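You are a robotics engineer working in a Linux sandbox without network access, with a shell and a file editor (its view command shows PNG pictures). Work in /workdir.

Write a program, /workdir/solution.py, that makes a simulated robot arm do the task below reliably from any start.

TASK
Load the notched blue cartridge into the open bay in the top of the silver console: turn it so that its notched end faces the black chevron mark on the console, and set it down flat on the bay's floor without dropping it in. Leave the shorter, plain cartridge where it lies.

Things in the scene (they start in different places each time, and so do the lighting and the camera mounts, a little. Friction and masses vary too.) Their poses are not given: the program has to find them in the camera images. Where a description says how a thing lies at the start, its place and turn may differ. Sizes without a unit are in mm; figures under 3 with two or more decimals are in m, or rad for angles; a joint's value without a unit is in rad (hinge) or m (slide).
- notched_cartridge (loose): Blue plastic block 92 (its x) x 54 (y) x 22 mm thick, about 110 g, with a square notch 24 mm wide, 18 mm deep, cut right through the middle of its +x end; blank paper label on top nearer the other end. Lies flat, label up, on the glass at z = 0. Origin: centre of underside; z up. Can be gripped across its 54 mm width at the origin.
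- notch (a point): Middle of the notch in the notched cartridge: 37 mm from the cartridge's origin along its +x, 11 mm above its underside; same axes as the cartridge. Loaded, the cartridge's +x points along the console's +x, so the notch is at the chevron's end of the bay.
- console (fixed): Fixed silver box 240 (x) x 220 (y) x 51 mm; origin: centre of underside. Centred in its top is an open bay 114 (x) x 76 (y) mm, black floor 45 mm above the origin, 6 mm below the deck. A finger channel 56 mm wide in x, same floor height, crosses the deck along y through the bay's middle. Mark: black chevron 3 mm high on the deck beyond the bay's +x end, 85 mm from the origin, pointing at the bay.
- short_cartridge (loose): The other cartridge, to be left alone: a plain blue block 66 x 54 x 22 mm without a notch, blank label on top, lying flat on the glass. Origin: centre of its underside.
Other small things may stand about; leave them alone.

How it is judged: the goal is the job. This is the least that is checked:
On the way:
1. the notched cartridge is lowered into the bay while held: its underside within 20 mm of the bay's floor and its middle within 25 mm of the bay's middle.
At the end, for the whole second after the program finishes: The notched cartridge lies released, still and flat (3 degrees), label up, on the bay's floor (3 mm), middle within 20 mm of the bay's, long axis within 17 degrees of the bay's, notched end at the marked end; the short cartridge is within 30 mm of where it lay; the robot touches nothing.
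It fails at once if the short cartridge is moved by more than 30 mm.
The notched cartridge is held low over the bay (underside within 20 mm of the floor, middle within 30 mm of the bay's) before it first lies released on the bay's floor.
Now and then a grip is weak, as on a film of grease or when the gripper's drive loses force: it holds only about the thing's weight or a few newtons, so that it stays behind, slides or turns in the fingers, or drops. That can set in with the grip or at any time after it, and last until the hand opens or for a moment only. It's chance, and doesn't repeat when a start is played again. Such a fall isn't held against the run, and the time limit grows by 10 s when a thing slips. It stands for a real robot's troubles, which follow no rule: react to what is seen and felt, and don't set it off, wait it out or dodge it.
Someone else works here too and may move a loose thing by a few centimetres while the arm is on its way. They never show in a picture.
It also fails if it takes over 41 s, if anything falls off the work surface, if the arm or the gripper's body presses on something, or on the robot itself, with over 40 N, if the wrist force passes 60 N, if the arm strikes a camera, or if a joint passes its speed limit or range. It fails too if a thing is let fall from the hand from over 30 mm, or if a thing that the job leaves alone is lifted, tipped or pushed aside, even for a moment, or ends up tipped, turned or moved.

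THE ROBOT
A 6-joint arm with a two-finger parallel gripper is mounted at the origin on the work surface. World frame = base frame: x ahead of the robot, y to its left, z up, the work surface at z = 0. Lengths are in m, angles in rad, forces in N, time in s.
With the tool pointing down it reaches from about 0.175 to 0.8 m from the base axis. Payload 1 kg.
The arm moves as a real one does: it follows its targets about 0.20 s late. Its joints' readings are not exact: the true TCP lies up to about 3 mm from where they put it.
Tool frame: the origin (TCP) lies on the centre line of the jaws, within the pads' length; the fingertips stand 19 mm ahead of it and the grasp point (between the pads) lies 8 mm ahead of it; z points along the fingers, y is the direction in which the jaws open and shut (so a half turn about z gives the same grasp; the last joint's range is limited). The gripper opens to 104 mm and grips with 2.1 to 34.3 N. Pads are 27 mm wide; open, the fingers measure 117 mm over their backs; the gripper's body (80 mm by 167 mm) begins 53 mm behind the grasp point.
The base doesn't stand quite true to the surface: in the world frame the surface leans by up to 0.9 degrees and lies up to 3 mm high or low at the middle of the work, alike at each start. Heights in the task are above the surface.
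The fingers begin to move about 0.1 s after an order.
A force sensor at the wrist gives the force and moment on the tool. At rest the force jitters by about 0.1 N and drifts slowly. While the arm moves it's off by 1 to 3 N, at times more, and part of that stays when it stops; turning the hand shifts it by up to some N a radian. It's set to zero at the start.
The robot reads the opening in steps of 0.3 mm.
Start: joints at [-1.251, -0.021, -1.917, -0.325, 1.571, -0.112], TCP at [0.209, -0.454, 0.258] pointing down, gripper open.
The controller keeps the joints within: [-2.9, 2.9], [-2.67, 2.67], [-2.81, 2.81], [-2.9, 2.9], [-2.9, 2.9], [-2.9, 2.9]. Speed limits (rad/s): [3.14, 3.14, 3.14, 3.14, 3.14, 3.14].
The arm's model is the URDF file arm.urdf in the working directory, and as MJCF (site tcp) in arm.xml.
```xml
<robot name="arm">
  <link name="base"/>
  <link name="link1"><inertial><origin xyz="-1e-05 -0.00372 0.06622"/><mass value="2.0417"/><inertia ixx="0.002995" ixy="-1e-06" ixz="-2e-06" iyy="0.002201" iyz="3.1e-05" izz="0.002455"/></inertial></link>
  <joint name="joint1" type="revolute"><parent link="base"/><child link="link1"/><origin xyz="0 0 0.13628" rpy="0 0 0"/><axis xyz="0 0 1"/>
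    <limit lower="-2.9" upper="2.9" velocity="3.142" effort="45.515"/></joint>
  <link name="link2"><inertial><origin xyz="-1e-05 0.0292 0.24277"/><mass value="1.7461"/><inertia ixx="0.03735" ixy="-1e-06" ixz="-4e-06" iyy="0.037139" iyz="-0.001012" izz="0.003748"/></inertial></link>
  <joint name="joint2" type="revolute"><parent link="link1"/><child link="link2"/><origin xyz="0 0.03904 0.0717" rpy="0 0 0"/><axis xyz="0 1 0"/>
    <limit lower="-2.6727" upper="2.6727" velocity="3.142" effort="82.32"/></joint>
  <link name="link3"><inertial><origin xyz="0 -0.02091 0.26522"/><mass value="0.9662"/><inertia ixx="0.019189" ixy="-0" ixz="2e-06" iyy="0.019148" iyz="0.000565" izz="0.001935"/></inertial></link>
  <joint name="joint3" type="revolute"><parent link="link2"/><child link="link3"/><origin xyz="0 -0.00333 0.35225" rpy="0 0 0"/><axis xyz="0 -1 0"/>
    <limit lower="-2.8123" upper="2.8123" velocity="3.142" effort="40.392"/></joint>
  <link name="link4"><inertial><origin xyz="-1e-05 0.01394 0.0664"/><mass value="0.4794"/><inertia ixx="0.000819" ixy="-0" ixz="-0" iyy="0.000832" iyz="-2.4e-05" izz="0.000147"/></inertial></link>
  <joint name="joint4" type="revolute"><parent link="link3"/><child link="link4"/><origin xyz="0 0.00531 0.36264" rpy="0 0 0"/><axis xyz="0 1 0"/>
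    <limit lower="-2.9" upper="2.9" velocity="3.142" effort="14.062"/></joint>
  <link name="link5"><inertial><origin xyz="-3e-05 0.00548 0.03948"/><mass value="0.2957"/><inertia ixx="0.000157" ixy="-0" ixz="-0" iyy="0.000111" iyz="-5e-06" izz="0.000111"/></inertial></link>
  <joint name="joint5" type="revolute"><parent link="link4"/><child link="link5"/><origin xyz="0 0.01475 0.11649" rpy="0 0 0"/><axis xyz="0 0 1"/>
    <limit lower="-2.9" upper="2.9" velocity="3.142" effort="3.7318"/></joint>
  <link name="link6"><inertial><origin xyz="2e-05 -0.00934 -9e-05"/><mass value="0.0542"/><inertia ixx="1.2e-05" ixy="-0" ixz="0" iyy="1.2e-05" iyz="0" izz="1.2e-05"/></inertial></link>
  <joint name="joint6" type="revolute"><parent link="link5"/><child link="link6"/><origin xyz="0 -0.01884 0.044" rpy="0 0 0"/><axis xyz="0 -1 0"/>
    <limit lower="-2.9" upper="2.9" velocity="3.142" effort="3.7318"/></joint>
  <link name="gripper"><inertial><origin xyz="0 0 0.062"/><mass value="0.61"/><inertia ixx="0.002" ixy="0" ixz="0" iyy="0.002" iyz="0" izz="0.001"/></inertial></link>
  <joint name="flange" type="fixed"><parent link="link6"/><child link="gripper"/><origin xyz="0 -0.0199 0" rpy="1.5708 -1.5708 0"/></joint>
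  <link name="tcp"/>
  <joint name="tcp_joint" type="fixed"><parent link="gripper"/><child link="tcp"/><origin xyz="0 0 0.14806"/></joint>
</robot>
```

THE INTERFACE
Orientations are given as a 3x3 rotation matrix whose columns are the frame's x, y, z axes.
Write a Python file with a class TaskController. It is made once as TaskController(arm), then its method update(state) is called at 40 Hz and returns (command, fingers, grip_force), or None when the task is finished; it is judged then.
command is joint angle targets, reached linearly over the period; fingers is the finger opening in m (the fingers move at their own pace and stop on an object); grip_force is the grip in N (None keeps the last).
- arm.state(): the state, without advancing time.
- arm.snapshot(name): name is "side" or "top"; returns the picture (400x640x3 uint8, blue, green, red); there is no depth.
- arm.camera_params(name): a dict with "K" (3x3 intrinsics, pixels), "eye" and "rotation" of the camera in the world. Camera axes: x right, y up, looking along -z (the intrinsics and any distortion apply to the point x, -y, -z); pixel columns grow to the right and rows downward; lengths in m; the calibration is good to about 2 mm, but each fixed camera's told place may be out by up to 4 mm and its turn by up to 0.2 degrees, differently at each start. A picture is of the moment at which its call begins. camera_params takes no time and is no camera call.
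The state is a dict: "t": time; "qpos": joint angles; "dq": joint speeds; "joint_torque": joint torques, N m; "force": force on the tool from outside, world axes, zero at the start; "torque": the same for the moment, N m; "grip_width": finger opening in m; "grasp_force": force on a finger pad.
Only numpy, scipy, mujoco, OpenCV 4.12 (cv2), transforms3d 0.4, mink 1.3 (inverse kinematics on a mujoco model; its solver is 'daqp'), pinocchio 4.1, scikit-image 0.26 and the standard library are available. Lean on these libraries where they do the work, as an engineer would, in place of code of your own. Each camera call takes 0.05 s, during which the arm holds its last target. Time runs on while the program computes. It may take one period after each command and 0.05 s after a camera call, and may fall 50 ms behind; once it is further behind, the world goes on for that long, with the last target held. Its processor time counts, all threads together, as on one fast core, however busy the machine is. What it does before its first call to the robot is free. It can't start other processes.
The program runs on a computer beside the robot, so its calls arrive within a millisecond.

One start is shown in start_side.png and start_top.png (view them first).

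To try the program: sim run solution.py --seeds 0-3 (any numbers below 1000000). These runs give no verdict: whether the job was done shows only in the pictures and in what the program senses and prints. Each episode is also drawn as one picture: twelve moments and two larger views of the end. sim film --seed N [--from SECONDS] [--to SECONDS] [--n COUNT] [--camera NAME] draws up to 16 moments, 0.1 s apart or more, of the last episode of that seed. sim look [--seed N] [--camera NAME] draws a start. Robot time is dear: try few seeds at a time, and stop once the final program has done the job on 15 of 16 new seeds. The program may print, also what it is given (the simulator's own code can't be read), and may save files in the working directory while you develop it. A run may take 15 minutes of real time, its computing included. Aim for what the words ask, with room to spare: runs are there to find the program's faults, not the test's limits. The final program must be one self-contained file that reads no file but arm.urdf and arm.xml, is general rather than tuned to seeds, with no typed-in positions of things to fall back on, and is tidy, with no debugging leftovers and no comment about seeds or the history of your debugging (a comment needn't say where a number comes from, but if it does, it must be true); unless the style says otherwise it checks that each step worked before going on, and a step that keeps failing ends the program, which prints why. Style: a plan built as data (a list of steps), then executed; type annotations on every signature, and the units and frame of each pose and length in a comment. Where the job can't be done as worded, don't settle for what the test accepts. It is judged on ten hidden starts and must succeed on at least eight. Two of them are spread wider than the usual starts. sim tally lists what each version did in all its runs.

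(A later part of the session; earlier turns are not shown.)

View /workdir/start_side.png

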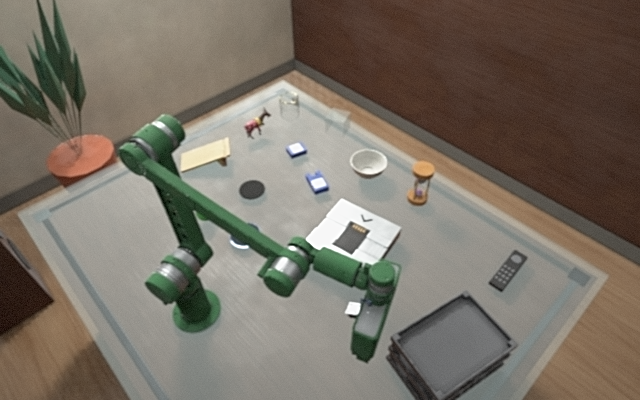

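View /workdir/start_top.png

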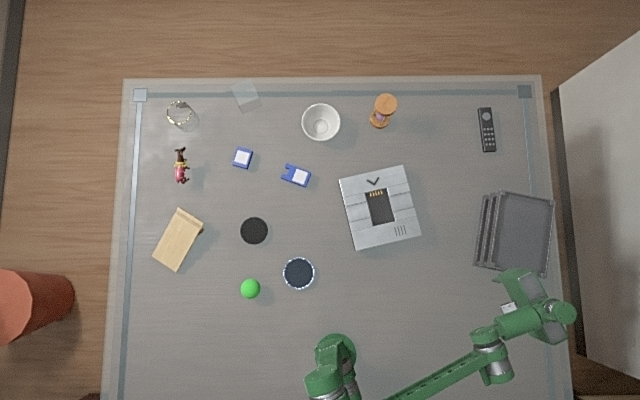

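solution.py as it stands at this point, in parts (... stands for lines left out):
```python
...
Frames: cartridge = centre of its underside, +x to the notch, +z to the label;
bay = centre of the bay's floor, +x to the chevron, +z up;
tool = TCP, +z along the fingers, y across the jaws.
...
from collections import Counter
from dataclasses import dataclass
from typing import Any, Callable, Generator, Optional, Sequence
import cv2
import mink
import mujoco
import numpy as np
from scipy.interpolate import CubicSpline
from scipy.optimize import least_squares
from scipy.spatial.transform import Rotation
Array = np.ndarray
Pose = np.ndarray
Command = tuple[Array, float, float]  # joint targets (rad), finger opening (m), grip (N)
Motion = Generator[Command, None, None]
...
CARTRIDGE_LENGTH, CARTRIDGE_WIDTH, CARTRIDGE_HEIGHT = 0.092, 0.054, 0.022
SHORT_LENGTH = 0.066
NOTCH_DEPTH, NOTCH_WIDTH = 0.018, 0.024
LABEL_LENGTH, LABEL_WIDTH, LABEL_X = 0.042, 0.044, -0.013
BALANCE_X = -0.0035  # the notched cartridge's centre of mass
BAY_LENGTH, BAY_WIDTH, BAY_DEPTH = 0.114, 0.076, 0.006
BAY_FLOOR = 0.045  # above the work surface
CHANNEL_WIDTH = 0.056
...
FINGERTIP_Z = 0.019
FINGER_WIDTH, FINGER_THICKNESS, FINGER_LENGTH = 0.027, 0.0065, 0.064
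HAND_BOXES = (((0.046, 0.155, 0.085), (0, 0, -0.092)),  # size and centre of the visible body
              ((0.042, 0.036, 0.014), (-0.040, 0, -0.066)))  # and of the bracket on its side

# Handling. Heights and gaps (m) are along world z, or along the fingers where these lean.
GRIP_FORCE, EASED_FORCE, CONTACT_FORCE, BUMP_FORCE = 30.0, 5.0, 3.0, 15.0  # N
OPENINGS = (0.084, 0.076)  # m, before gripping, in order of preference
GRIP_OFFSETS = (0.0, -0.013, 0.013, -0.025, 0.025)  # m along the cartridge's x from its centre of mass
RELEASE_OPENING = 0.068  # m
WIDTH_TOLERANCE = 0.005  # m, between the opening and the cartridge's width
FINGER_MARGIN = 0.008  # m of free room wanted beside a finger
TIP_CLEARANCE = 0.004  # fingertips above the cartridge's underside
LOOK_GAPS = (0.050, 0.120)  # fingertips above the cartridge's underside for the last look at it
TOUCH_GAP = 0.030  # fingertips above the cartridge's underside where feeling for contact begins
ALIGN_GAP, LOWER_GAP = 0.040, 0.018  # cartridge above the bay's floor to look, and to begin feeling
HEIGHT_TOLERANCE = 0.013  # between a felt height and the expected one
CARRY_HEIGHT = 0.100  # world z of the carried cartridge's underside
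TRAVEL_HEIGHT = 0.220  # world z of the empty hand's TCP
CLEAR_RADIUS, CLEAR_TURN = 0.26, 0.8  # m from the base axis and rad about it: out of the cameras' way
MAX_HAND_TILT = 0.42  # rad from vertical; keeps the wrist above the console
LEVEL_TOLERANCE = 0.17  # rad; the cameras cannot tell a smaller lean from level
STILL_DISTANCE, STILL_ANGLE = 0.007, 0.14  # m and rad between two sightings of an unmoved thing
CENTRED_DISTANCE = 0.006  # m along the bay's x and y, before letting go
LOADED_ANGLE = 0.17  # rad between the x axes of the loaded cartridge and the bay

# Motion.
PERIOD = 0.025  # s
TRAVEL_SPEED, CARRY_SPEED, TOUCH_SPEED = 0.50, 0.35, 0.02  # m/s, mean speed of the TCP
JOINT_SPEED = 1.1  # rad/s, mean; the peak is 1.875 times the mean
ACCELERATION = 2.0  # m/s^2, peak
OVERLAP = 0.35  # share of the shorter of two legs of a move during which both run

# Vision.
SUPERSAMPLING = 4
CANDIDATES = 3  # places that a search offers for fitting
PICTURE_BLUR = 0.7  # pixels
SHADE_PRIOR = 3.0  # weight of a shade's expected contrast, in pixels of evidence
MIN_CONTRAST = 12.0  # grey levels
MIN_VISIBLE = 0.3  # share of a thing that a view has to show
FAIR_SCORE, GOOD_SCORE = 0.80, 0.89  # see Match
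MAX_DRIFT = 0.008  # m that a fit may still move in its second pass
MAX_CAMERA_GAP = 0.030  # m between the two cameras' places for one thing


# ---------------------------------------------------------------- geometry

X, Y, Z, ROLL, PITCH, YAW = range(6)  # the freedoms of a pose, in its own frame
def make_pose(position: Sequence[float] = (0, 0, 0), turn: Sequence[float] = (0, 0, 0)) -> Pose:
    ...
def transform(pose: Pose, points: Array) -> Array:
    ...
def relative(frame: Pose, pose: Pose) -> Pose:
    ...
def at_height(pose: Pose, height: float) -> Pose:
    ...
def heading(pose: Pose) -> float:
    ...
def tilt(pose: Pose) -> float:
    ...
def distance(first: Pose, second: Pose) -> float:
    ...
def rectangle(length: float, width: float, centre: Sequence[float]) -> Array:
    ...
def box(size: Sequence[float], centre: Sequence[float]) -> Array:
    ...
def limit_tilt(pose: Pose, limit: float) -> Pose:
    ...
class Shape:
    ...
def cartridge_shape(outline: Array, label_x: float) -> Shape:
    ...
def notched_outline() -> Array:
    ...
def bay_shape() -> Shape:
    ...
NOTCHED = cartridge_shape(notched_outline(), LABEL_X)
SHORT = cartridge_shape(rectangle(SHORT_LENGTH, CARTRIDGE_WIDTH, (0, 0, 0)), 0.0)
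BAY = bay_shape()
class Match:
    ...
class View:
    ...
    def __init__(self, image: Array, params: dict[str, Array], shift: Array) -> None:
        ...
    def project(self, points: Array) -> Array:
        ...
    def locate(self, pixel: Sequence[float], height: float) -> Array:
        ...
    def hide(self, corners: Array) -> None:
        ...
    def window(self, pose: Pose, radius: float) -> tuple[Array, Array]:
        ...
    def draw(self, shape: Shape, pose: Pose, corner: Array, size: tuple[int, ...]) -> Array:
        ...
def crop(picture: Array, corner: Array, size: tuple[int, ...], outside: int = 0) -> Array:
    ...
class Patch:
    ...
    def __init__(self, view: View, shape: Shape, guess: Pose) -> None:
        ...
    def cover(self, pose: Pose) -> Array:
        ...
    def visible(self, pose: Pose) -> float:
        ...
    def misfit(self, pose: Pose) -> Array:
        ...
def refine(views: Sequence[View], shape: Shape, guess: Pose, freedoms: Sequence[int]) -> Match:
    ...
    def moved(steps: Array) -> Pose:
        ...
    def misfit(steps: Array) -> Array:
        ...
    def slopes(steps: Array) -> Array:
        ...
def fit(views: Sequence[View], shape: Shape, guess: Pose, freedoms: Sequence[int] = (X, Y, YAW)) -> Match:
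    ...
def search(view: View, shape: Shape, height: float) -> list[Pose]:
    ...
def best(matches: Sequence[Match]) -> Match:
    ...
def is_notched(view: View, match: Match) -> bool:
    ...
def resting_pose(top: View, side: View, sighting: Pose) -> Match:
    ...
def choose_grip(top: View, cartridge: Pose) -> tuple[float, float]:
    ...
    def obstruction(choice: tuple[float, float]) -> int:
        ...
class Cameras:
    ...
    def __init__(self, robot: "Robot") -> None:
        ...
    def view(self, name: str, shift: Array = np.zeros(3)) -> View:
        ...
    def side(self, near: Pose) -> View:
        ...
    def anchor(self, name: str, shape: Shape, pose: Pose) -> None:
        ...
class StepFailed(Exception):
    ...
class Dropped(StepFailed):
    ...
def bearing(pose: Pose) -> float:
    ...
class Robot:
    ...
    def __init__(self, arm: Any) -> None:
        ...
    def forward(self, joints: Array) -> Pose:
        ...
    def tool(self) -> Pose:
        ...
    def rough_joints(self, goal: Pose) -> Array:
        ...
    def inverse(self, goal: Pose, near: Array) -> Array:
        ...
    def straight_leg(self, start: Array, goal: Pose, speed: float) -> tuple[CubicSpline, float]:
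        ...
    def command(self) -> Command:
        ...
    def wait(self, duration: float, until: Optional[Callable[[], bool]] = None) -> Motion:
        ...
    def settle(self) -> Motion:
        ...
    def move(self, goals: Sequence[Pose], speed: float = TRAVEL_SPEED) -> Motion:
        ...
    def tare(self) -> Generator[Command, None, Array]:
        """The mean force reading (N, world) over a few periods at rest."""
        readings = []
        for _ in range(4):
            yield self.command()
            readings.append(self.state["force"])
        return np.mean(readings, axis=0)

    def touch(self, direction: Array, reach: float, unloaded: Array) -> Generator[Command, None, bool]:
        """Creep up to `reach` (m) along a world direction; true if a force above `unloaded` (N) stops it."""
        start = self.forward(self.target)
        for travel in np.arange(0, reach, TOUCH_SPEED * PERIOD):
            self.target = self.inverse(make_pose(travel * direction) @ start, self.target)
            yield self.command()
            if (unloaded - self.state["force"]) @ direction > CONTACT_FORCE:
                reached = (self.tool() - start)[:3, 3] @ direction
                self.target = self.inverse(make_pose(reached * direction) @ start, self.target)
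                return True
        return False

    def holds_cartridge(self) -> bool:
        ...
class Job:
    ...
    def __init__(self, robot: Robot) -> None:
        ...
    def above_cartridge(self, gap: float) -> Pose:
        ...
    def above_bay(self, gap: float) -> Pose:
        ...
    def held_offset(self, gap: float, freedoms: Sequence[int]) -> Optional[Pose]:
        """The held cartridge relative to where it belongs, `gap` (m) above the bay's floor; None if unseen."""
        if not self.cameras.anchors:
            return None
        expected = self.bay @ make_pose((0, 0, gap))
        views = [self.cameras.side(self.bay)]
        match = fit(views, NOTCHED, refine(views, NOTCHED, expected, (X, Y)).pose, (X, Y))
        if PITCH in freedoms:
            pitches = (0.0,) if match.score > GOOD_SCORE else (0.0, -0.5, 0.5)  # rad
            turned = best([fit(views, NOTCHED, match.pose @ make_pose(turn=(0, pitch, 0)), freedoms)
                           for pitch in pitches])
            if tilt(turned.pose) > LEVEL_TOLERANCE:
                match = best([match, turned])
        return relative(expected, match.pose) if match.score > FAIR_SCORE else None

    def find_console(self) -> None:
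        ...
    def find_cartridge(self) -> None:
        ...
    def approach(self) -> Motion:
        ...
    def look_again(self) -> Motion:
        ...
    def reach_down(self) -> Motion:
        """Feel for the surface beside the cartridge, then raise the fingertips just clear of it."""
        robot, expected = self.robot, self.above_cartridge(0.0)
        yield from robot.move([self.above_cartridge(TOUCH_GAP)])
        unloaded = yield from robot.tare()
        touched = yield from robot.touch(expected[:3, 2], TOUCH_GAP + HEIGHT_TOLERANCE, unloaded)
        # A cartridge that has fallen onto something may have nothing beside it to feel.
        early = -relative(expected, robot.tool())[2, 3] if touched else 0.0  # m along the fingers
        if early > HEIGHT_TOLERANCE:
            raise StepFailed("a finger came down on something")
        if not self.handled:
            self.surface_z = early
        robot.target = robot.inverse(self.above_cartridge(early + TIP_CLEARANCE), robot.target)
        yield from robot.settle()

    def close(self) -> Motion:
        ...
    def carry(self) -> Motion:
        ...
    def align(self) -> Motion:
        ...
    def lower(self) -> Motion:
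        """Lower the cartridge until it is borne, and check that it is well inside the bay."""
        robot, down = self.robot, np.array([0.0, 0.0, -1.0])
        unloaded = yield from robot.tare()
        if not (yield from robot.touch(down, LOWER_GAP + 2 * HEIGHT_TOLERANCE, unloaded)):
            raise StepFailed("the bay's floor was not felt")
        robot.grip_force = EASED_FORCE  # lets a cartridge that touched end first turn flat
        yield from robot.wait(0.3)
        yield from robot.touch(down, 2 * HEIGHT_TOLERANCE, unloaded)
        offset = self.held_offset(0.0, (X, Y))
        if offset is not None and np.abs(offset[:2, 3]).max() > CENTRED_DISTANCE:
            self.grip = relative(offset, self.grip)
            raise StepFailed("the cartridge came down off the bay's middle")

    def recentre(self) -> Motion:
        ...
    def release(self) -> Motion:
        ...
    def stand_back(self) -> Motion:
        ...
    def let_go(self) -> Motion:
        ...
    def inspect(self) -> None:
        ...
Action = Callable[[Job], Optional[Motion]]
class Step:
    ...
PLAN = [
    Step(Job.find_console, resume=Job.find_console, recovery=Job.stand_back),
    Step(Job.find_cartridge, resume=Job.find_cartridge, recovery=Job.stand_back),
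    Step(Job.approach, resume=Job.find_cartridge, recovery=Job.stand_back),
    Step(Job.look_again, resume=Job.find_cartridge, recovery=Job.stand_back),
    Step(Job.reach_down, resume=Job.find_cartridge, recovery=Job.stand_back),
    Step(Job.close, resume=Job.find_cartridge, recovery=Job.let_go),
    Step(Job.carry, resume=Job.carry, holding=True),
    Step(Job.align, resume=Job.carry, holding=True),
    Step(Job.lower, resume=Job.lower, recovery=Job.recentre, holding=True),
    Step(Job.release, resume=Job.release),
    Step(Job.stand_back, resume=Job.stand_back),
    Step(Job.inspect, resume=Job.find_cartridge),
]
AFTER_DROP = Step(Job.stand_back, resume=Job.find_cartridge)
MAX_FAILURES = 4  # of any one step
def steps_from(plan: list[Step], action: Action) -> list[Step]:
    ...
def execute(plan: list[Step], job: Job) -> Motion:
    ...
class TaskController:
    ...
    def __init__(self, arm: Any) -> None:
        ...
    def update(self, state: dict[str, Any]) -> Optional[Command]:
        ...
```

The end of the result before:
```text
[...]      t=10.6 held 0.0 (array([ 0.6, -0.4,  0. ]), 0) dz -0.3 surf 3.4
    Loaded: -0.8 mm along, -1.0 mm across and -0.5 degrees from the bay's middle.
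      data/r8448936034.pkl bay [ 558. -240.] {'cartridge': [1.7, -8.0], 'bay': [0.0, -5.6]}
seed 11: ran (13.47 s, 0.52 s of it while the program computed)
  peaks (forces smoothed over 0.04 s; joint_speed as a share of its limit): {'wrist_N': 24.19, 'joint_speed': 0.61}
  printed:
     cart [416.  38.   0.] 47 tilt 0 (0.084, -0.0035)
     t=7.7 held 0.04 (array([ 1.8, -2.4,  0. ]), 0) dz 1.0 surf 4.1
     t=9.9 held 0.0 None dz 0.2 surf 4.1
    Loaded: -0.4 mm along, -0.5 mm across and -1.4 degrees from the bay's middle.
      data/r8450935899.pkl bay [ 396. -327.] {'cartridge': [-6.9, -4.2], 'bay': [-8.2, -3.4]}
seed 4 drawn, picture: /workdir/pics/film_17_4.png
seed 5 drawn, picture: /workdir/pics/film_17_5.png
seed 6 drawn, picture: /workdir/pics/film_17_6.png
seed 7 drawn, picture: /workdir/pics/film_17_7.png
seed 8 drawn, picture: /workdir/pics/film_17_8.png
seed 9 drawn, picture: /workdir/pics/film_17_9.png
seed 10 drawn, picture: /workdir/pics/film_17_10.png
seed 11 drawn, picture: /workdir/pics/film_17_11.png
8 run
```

```bash
cd /workdir; cat > t4.py <<'E'
import pickle,glob,sys
from solution import *
np.set_printoptions(precision=1,suppress=True,linewidth=200)
class A:
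    def state(s):return s.p[3]
    def snapshot(s,n):return s.p[1]
    def camera_params(s,n):return s.p[2]
def load(f):
    L=pickle.load(open(f,'rb'));a=A();a.p=L['pics'][0];r=Robot(a);c=Cameras(r);c.anchors=L['anchors'];return L,a,r,c
def show(v,pose):
    p=v.project(pose[:3,3]).astype(int)-(25,28);im=v.image.copy();im[v.hidden>0]*=.6;im=cv2.resize(crop(im,p,(50,50)),None,fx=6,fy=6,interpolation=cv2.INTER_CUBIC)
    for k,f in NOTCHED.faces[-2:]:cv2.polylines(im,[((v.project(transform(pose,f))-p+.5)*6).astype('i4')],True,(0,0,255))
    return im.clip(0,255).astype('u1')
if __name__=='__main__':
  R=[]
  for f in sorted(glob.glob('data/r*.pkl'))[:12]:
    L,a,r,c=load(f);F=np.array([s['force'] for s,_ in L['log']]);i=np.linalg.norm(F,axis=1).argmax()
    print(f,'peak',round(L['log'][i][0]['t'],1),F[i],F[i-12],'q',np.abs([s['qpos'] for s,_ in L['log']]).max(0).round(2).tolist())
    tm={'8398076655':3.2,'8397683561':2.2,'8439796462':2.5,'8442437582':2.4}.get(f[6:-4])
    if tm: print('  moved at',r.forward(min(L['log'],key=lambda x:abs(x[0]['t']-tm))[0]['qpos'])[:3,3]*1e3)
    for i,gap in L['held']:
        a.p=L['pics'][i];v=c.side(L['bay']);e=L['bay']@make_pose((0,0,gap));m=fit([v],NOTCHED,refine([v],NOTCHED,e,(X,Y)).pose,(X,Y))
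        print('   ',gap,round(m.score,2),round(Patch(v,NOTCHED,e).visible(e),2),relative(e,m.pose)[:2,3]*1e3);R.append(show(v,m.pose))
  cv2.imwrite('z.png',np.vstack([np.hstack(R[i:i+6]) for i in range(0,24,6)]))
E
python3 t4.py
```

View /workdir/z.png

```text
data/r8392971165.pkl peak 6.1 [-7.7  5.9 10.7] [-0.8  9.  -0. ] q [1.25, 0.86, 2.52, 0.82, 1.57, 0.59]
    0.04 0.92 0.57 [-3.2  4.6]
    0.0 0.97 0.55 [ 0. -0.]
data/r8394927505.pkl peak 7.3 [ -6.3 -18.    7.3] [ -2.2 -15.6   0.3] q [1.25, 0.89, 2.52, 0.81, 1.57, 1.63]
    0.04 0.95 0.5 [ 5.5 -0.2]
    0.0 0.97 0.4 [-1.7 -0.4]
data/r8397683561.pkl peak 11.6 [-8.5 -3.   7.4] [-2.8 -1.1 -0.4] q [1.25, 0.86, 2.52, 0.78, 1.57, 0.85]
  moved at [538.6  13.8 256.7]
    0.04 0.97 0.49 [ 2.9 -2.5]
    0.0 0.97 0.46 [ 0.1 -0.6]
data/r8398076655.pkl peak 12.3 [-7.1 -0.  10. ] [-1.3  2.7  0.6] q [1.25, 0.86, 2.52, 0.82, 1.57, 0.52]
  moved at [631.3 248.9 212.7]
    0.04 0.95 0.46 [3.1 0.7]
    0.0 0.97 0.41 [-0.5 -0.6]
data/r8419568820.pkl peak 5.5 [-13.6 -11.   21.5] [-1.3 -5.   0.4] q [1.25, 0.86, 2.52, 1.13, 1.57, 0.5]
    0.04 0.71 0.47 [1. 1.]
    0.0 0.96 0.47 [-0.4 -1.1]
data/r8422021626.pkl peak 5.9 [-0.3 -1.8 10.7] [7.1 1.2 0. ] q [1.25, 0.86, 2.52, 0.82, 1.57, 0.78]
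    0.04 0.98 0.43 [ 0.3 -1.8]
    0.0 0.97 0.42 [ 0.5 -1.2]
data/r8434217265.pkl peak 13.8 [-15.5 -10.5  15.8] [-6.4 -5.9 -0.1] q [1.25, 0.86, 2.52, 1.0, 1.57, 0.87]
    0.04 0.97 0.51 [ 4.  -1.8]
    0.0 0.97 0.45 [-0.4 -0.5]
data/r8434720166.pkl peak 14.4 [-14.   -5.1  13.2] [-5.2 -1.  -0.1] q [1.25, 0.86, 2.52, 0.92, 1.57, 1.09]
    0.04 0.96 0.52 [ 3.8 -0.9]
    0.0 0.97 0.46 [-0.3 -1.8]
data/r8439796462.pkl peak 10.9 [-2.2  5.6 18.6] [8.8 8.6 0.5] q [1.25, 0.86, 2.52, 1.05, 1.57, 1.44]
  moved at [474.2 127.4 204.4]
    0.04 0.95 0.49 [ 3.5 -1.1]
    0.0 0.97 0.44 [ 0.1 -0.3]
data/r8442437582.pkl peak 11.5 [-15.1   2.6  14.7] [-5.6  3.   0.3] q [1.25, 0.86, 2.52, 0.94, 1.57, 1.53]
  moved at [588.2  30.4 217.7]
    0.04 0.95 0.54 [ 0.8 -1.2]
    0.0 0.95 0.52 [ 0.3 -1.4]
data/r8448936034.pkl peak 5.7 [-4.1 -4.9 12.7] [ 4.  -2.  -0.2] q [1.25, 0.86, 2.52, 0.96, 1.58, 1.25]
    0.04 0.97 0.45 [ 0.9 -0.5]
    0.0 0.98 0.42 [ 0.6 -0.4]
data/r8450935899.pkl peak 5.1 [-12.3   0.1  26.7] [2.6 2.7 0.1] q [1.25, 0.86, 2.52, 1.17, 1.58, 0.87]
    0.04 0.98 0.32 [ 1.8 -2.4]
    0.0 0.0 0.3 [0. 0.]
```

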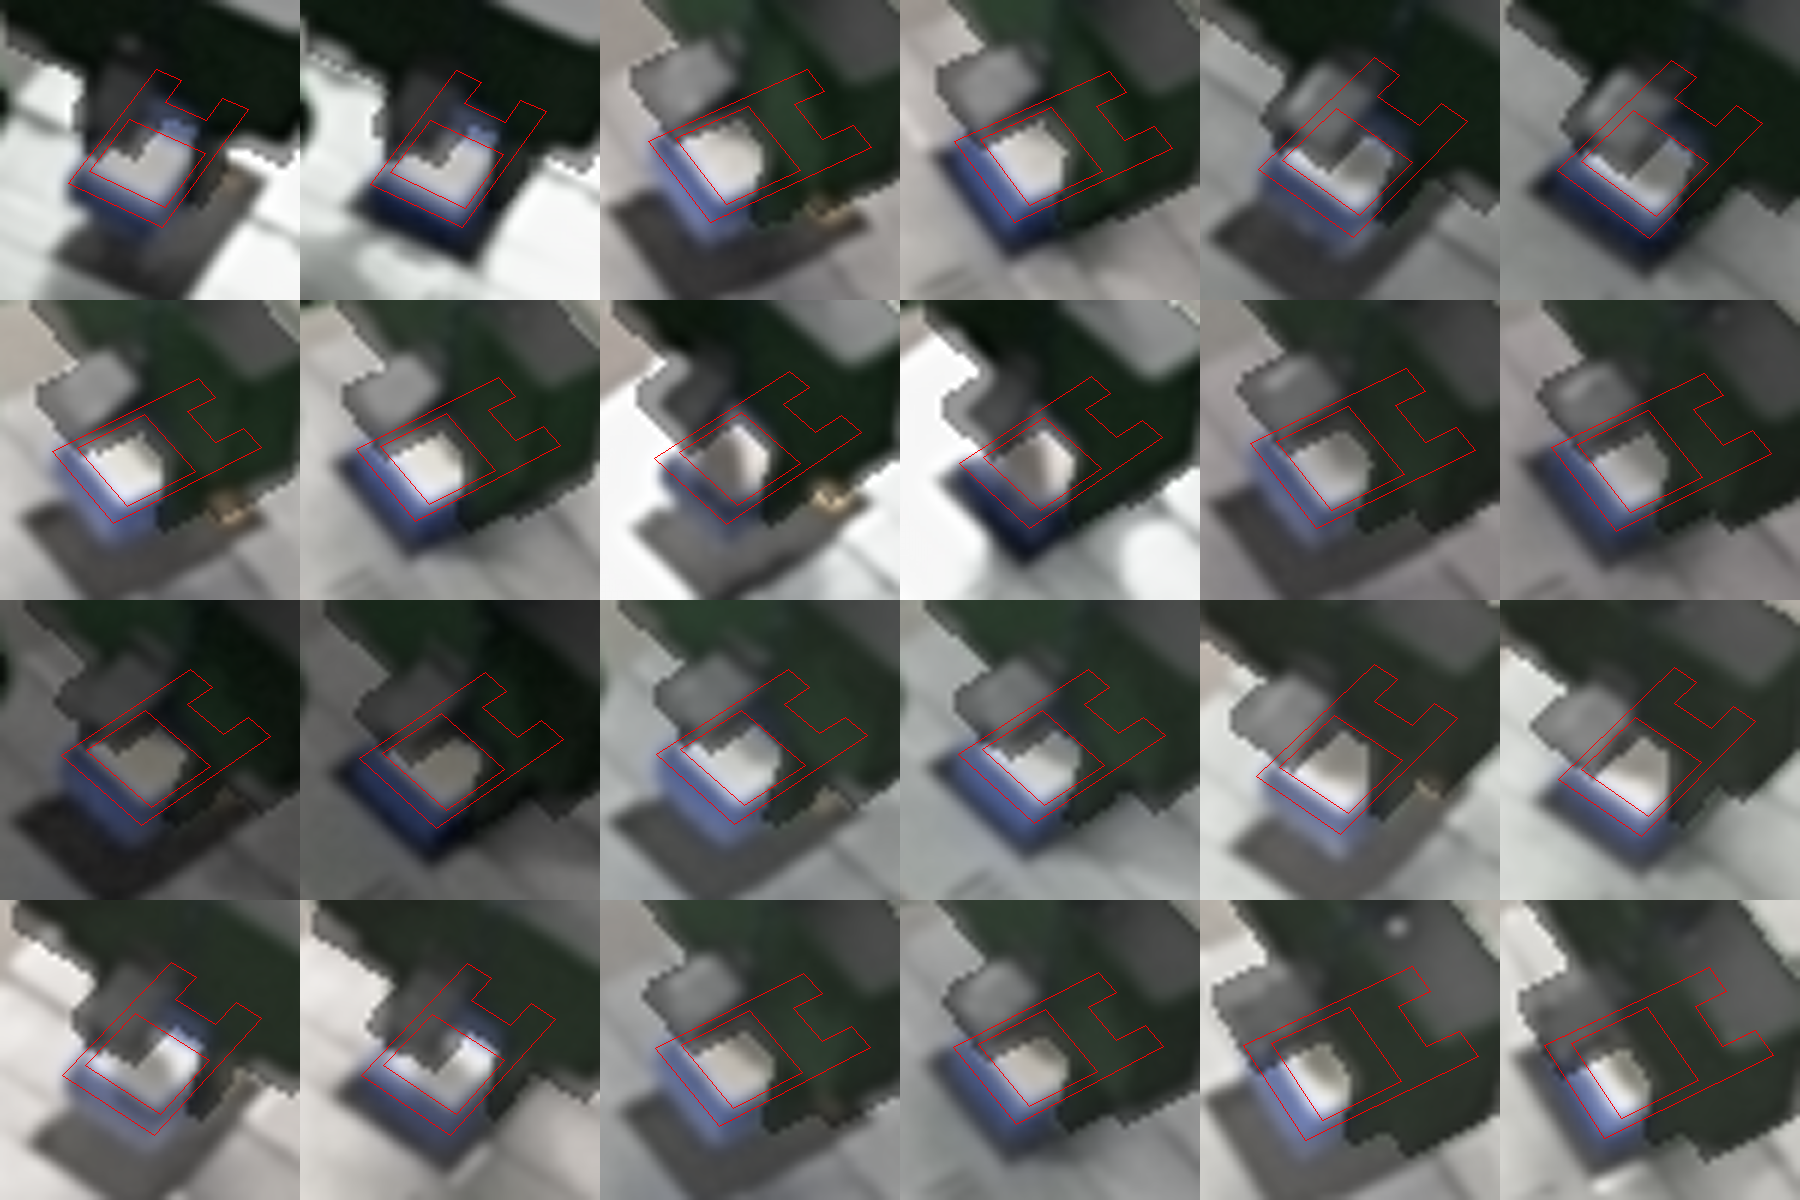

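```bash
cd /workdir; python3 - <<'E'
s=open('solution.py').read()
def rep(a,b):
    global s
    assert s.count(a)==1,a
    s=s.replace(a,b)
rep("MIN_VISIBLE = 0.3","MIN_VISIBLE = 0.22")
rep("FAIR_SCORE, GOOD_SCORE = 0.80, 0.89","FAINT_SCORE, FAIR_SCORE, GOOD_SCORE = 0.68, 0.80, 0.89")
rep("(0.0, -0.013, 0.013, -0.025, 0.025)","(0.0, 0.013, -0.013, 0.025, -0.025)")
rep("TRAVEL_SPEED, CARRY_SPEED, TOUCH_SPEED = 0.50, 0.35, 0.02  # m/s, mean speed of the TCP","""TRAVEL_SPEED, CARRY_SPEED = 0.50, 0.35  # m/s, mean speed of the TCP
CREEP_SPEED, TOUCH_SPEED = 0.020, 0.008  # m/s while feeling for contact: far from it and near it
TOUCH_ZONE = 0.007  # m before an expected contact that counts as near""")
a=s.index("    def touch(");b=s.index("            self.target = self.inverse(make_pose(travel")
s=s[:a]+'''    def touch(self, direction: Array, gap: float, unloaded: Array) -> Generator[Command, None, bool]:
        """Creep along a world direction to a surface expected `gap` (m) away; true if it was felt.

        `unloaded` is the force reading (N, world) without contact.
        """
        start, travel = self.forward(self.target), 0.0  # travel: m along the direction
        while travel < gap + HEIGHT_TOLERANCE:
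            travel += PERIOD * (CREEP_SPEED if travel < gap - TOUCH_ZONE else TOUCH_SPEED)
'''+s[b:]
rep("TOUCH_GAP + HEIGHT_TOLERANCE, unloaded","TOUCH_GAP, unloaded")
rep("LOWER_GAP + 2 * HEIGHT_TOLERANCE, unloaded","LOWER_GAP, unloaded")
rep("down, 2 * HEIGHT_TOLERANCE, unloaded","down, 0.0, unloaded")
rep("        return relative(expected, match.pose) if match.score > FAIR_SCORE else None","""        offset = relative(expected, match.pose)
        between_fingers = abs(offset[1, 3]) < CARTRIDGE_WIDTH / 3
        return offset if match.score > FAINT_SCORE and between_fingers else None""")
open('solution.py','w').write(s)
E
cat > drop.py <<'E'
class TaskController(TaskController):
    t0=None
    def tamper(s,c,st):
        j=s.job
        if s.t0 is None and j.handled and s.robot.holds_cartridge():
            d=np.linalg.norm((s.robot.tool()-j.bay)[:2,3])
            if d<DIST: s.t0=st['t']; print(' inject drop',round(st['t'],1))
        if s.t0 and st['t']-s.t0<.2: return c[0],.060,c[2]
        return c
E
for p in "4 0.30" "10 0.23" "5 0.15" "1 0.05"; do set -- $p; (cat solution.py hook.py; echo DIST=$2; cat drop.py) > inj.py; sim run inj.py --seeds $1-$1; done
```

```text
seed 4: ran (25.14 s, 0.92 s of it while the program computed)
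  peaks (forces smoothed over 0.04 s; joint_speed as a share of its limit): {'wrist_N': 6.77, 'joint_speed': 0.53}
  printed:
     cart [615. 192.   0.] 57 tilt 0 (0.084, -0.0035)
     inject drop 8.3
    8.7 s: step carry failed: the cartridge slipped out of the fingers.
     cart [ 588. -152.    0.] -30 tilt 0 (0.084, -0.0035)
     t=18.5 held 0.04 (array([-0.1, -1.2,  0. ]), 0) dz 0.9 surf 2.6
     t=21.3 held 0.0 (array([-0.5, -1.5,  0. ]), 0) dz 0.3 surf 2.6
    Loaded: -1.3 mm along, -0.7 mm across and -0.8 degrees from the bay's middle.
      data/r8529584658.pkl bay [ 548. -333.] {'cartridge': [1.3, -2.2], 'bay': [-1.7, -1.6]}
seed 4 drawn, picture: /workdir/pics/film_18_4.png
1 run
seed 10: ran (23.79 s, 0.82 s of it while the program computed)
  peaks (forces smoothed over 0.04 s; joint_speed as a share of its limit): {'wrist_N': 7.35, 'joint_speed': 0.63}
  printed:
     cart [519. 207.   0.] 87 tilt 0 (0.084, -0.0035)
     inject drop 7.8
    8.2 s: step carry failed: the cartridge slipped out of the fingers.
     cart [ 558. -191.   51.] 1 tilt 0 (0.084, -0.0035)
     t=17.2 held 0.04 (array([1.4, 0.1, 0. ]), 0) dz 0.7 surf 3.4
     t=20.0 held 0.0 (array([ 0.7, -0.9,  0. ]), 0) dz -0.8 surf 3.4
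    Loaded: -0.9 mm along, -1.4 mm across and -0.7 degrees from the bay's middle.
      data/r8554314914.pkl bay [ 558. -240.] {'cartridge': [1.9, -7.5], 'bay': [0.0, -5.5]}
seed 10 drawn, picture: /workdir/pics/film_19_10.png
1 run
seed 5: ran (22.9 s, 1.02 s of it while the program computed)
  peaks (forces smoothed over 0.04 s; joint_speed as a share of its limit): {'wrist_N': 7.91, 'joint_speed': 0.62}
  printed:
     cart [420. 152.   0.] 41 tilt 0 (0.084, -0.0035)
     inject drop 7.4
    7.8 s: step carry failed: the cartridge slipped out of the fingers.
     cart [ 513. -153.   45.] 2 tilt 0 (0.084, -0.0035)
     t=16.1 held 0.04 (array([5.4, 0.3, 2.5]), 11) dz 0.9 surf 4.3
     t=19.3 held 0.0 (array([-5.9, -1.9,  0. ]), 0) dz 3.0 surf 4.3
    Loaded: -4.8 mm along, -0.4 mm across and -0.5 degrees from the bay's middle.
      data/r8578496853.pkl bay [ 528. -160.] {'cartridge': [-2.2, -4.0], 'bay': [-4.2, -1.2]}
seed 5 drawn, picture: /workdir/pics/film_20_5.png
1 run
seed 1: ran (24.67 s, 0.97 s of it while the program computed)
  peaks (forces smoothed over 0.04 s; joint_speed as a share of its limit): {'wrist_N': 6.23, 'joint_speed': 0.52}
  printed:
     cart [610. 219.   0.] 49 tilt 0 (0.084, -0.0035)
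     inject drop 8.4
    8.8 s: step carry failed: the cartridge slipped out of the fingers.
     cart [ 573. -129.   45.] 5 tilt 0 (0.084, -0.0035)
     t=17.9 held 0.04 (array([-0.9,  4.9,  0. ]), 0) dz -1.1 surf 2.7
     t=20.9 held 0.0 (array([ 1.3, -0.4,  0. ]), 0) dz -0.1 surf 2.7
    Loaded: +2.3 mm along, +2.6 mm across and +1.7 degrees from the bay's middle.
      data/r8602469882.pkl bay [ 578. -131.] {'cartridge': [-0.8, 12.0], 'bay': [-3.1, 9.5]}
seed 1 drawn, picture: /workdir/pics/film_21_1.png
1 run
```

View /workdir/pics/film_18_4.png

```bash
cd /workdir; for p in "4 0.27" "10 0.30" "11 0.28" "0 0.50"; do set -- $p; (cat solution.py hook.py; echo DIST=$2; cat drop.py) > inj.py; sim run inj.py --seeds $1-$1; done
```

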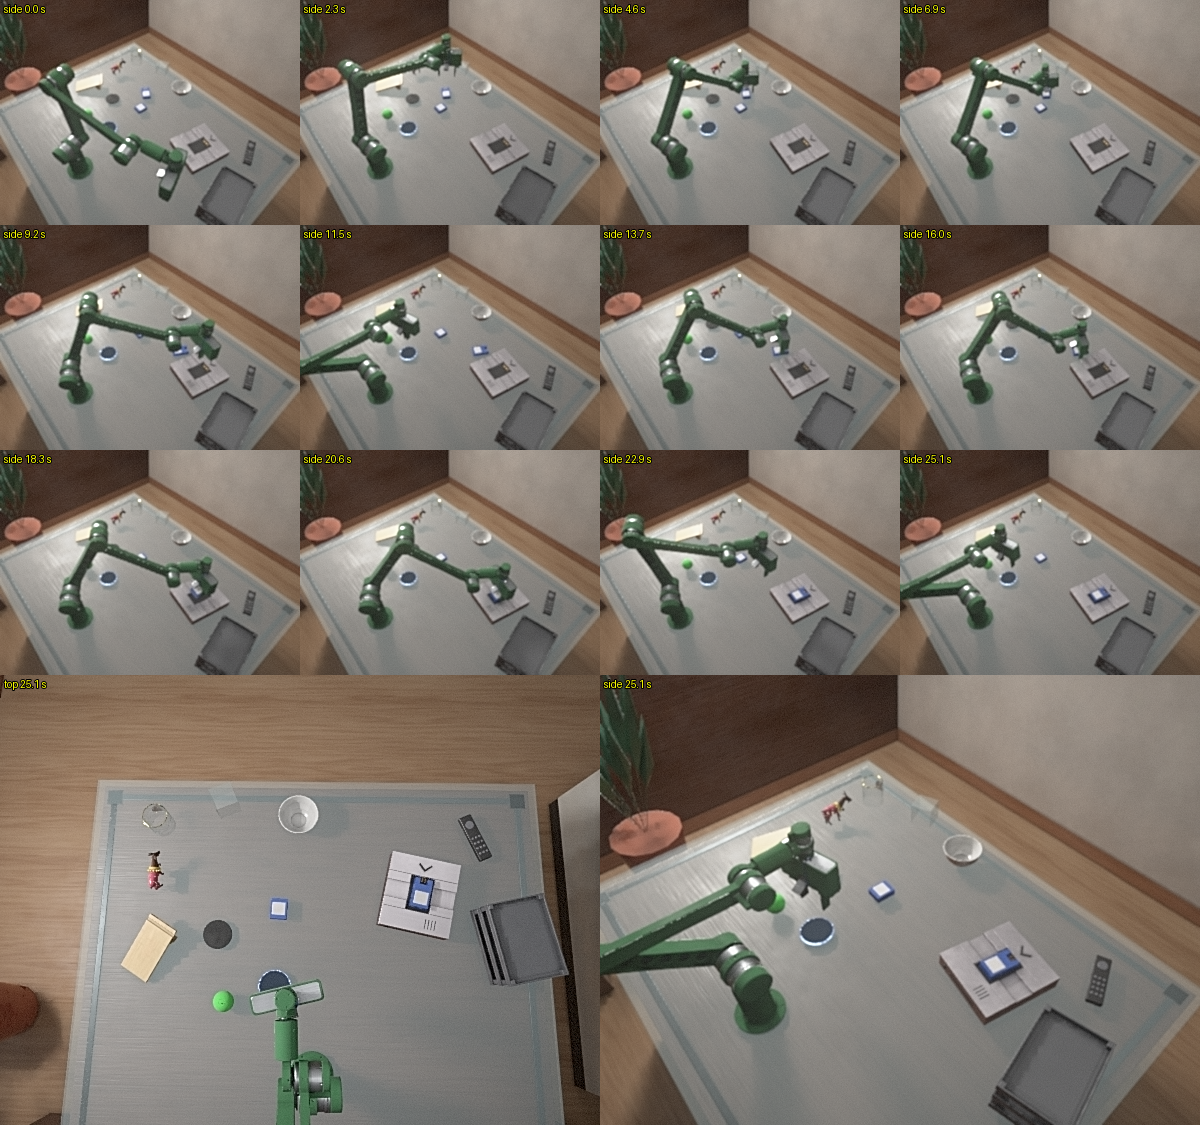

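```text
seed 4: ran (17.28 s, 2.13 s of it while the program computed)
  peaks (forces smoothed over 0.04 s; joint_speed as a share of its limit): {'wrist_N': 5.66, 'joint_speed': 0.55}
  printed:
     cart [615. 192.   0.] 58 tilt 0 (0.084, -0.0035)
     inject drop 8.3
    8.7 s: step carry failed: the cartridge slipped out of the fingers.
    10.8 s: step find_cartridge failed: the notched cartridge is not in view with its label up.
    12.7 s: step find_cartridge failed: the notched cartridge is not in view with its label up.
    14.4 s: step find_cartridge failed: the notched cartridge is not in view with its label up.
    15.5 s: step find_cartridge failed: the notched cartridge is not in view with its label up.
    Giving up: step find_cartridge has failed 4 times.
      data/r8644544924.pkl bay [ 548. -333.] {'cartridge': [1.2, -2.5], 'bay': [-1.7, -1.6]}
seed 4 drawn, picture: /workdir/pics/film_22_4.png
1 run
seed 10: ran (24.88 s, 0.91 s of it while the program computed)
  peaks (forces smoothed over 0.04 s; joint_speed as a share of its limit): {'wrist_N': 7.37, 'joint_speed': 0.63}
  printed:
     cart [518. 207.   0.] 87 tilt 0 (0.084, -0.0035)
     inject drop 7.8
    8.1 s: step carry failed: the cartridge slipped out of the fingers.
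     cart [568. -87.   0.] -26 tilt 0 (0.076, -0.0285)
     t=17.4 held 0.04 None dz 0.9 surf 3.4
     t=20.3 held 0.0 None dz -0.7 surf 3.4
    Loaded: -0.1 mm along, -0.6 mm across and +0.2 degrees from the bay's middle.
      data/r8667930663.pkl bay [ 558. -240.] {'cartridge': [1.8, -7.4], 'bay': [-0.1, -5.6]}
seed 10 drawn, picture: /workdir/pics/film_23_10.png
1 run
seed 11: ran (27.87 s, 3.61 s of it while the program computed)
  peaks (forces smoothed over 0.04 s; joint_speed as a share of its limit): {'wrist_N': 63.28, 'joint_speed': 0.61}
  printed:
     cart [416.  38.   0.] 47 tilt 0 (0.084, -0.0035)
     inject drop 6.8
    7.2 s: step carry failed: the cartridge slipped out of the fingers.
     cart [ 416. -187.    0.] -19 tilt 0 (0.084, 0.021500000000000002)
    11.8 s: step reach_down failed: the hand bumped into something.
    11.8 s: step stand_back failed: the hand bumped into something.
    11.8 s: step find_cartridge failed: the notched cartridge is not in view with its label up.
     cart [ 416. -186.    0.] -20 tilt 0 (0.084, 0.021500000000000002)
    17.1 s: step reach_down failed: the hand bumped into something.
    17.2 s: step stand_back failed: the hand bumped into something.
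    17.2 s: step find_cartridge failed: the notched cartridge is not in view with its label up.
     cart [ 416. -187.    0.] -19 tilt 0 (0.084, 0.021500000000000002)
    22.5 s: step reach_down failed: the hand bumped into something.
    22.5 s: step stand_back failed: the hand bumped into something.
    22.5 s: step find_cartridge failed: the notched cartridge is not in view with its label up.
     cart [ 416. -186.    0.] -19 tilt 0 (0.084, 0.021500000000000002)
    27.8 s: step reach_down failed: the hand bumped into something.
    Giving up: step reach_down has failed 4 times.
      data/r8704218420.pkl bay [ 396. -327.] {'cartridge': [-6.9, -4.2], 'bay': [-8.2, -3.4]}
seed 11 drawn, picture: /workdir/pics/film_24_11.png
1 run
seed 0: ran (26.14 s, 0.84 s of it while the program computed)
  peaks (forces smoothed over 0.04 s; joint_speed as a share of its limit): {'wrist_N': 7.54, 'joint_speed': 0.54}
  printed:
     cart [610. 388.   0.] 121 tilt 0 (0.084, -0.0035)
     inject drop 9.6
    10.0 s: step carry failed: the cartridge slipped out of the fingers.
     cart [594.  51.   0.] 47 tilt 0 (0.084, -0.0035)
     t=19.8 held 0.04 (array([0.8, 1. , 0. ]), 0) dz 1.2 surf 2.6
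     t=22.4 held 0.0 (array([-0.6, -1.1,  0. ]), 0) dz 0.6 surf 2.6
    Loaded: -1.4 mm along, +0.0 mm across and -0.6 degrees from the bay's middle.
      data/r8728753327.pkl bay [ 527. -253.] {'cartridge': [7.0, 2.7], 'bay': [6.4, 1.1]}
seed 0 drawn, picture: /workdir/pics/film_25_0.png
1 run
```

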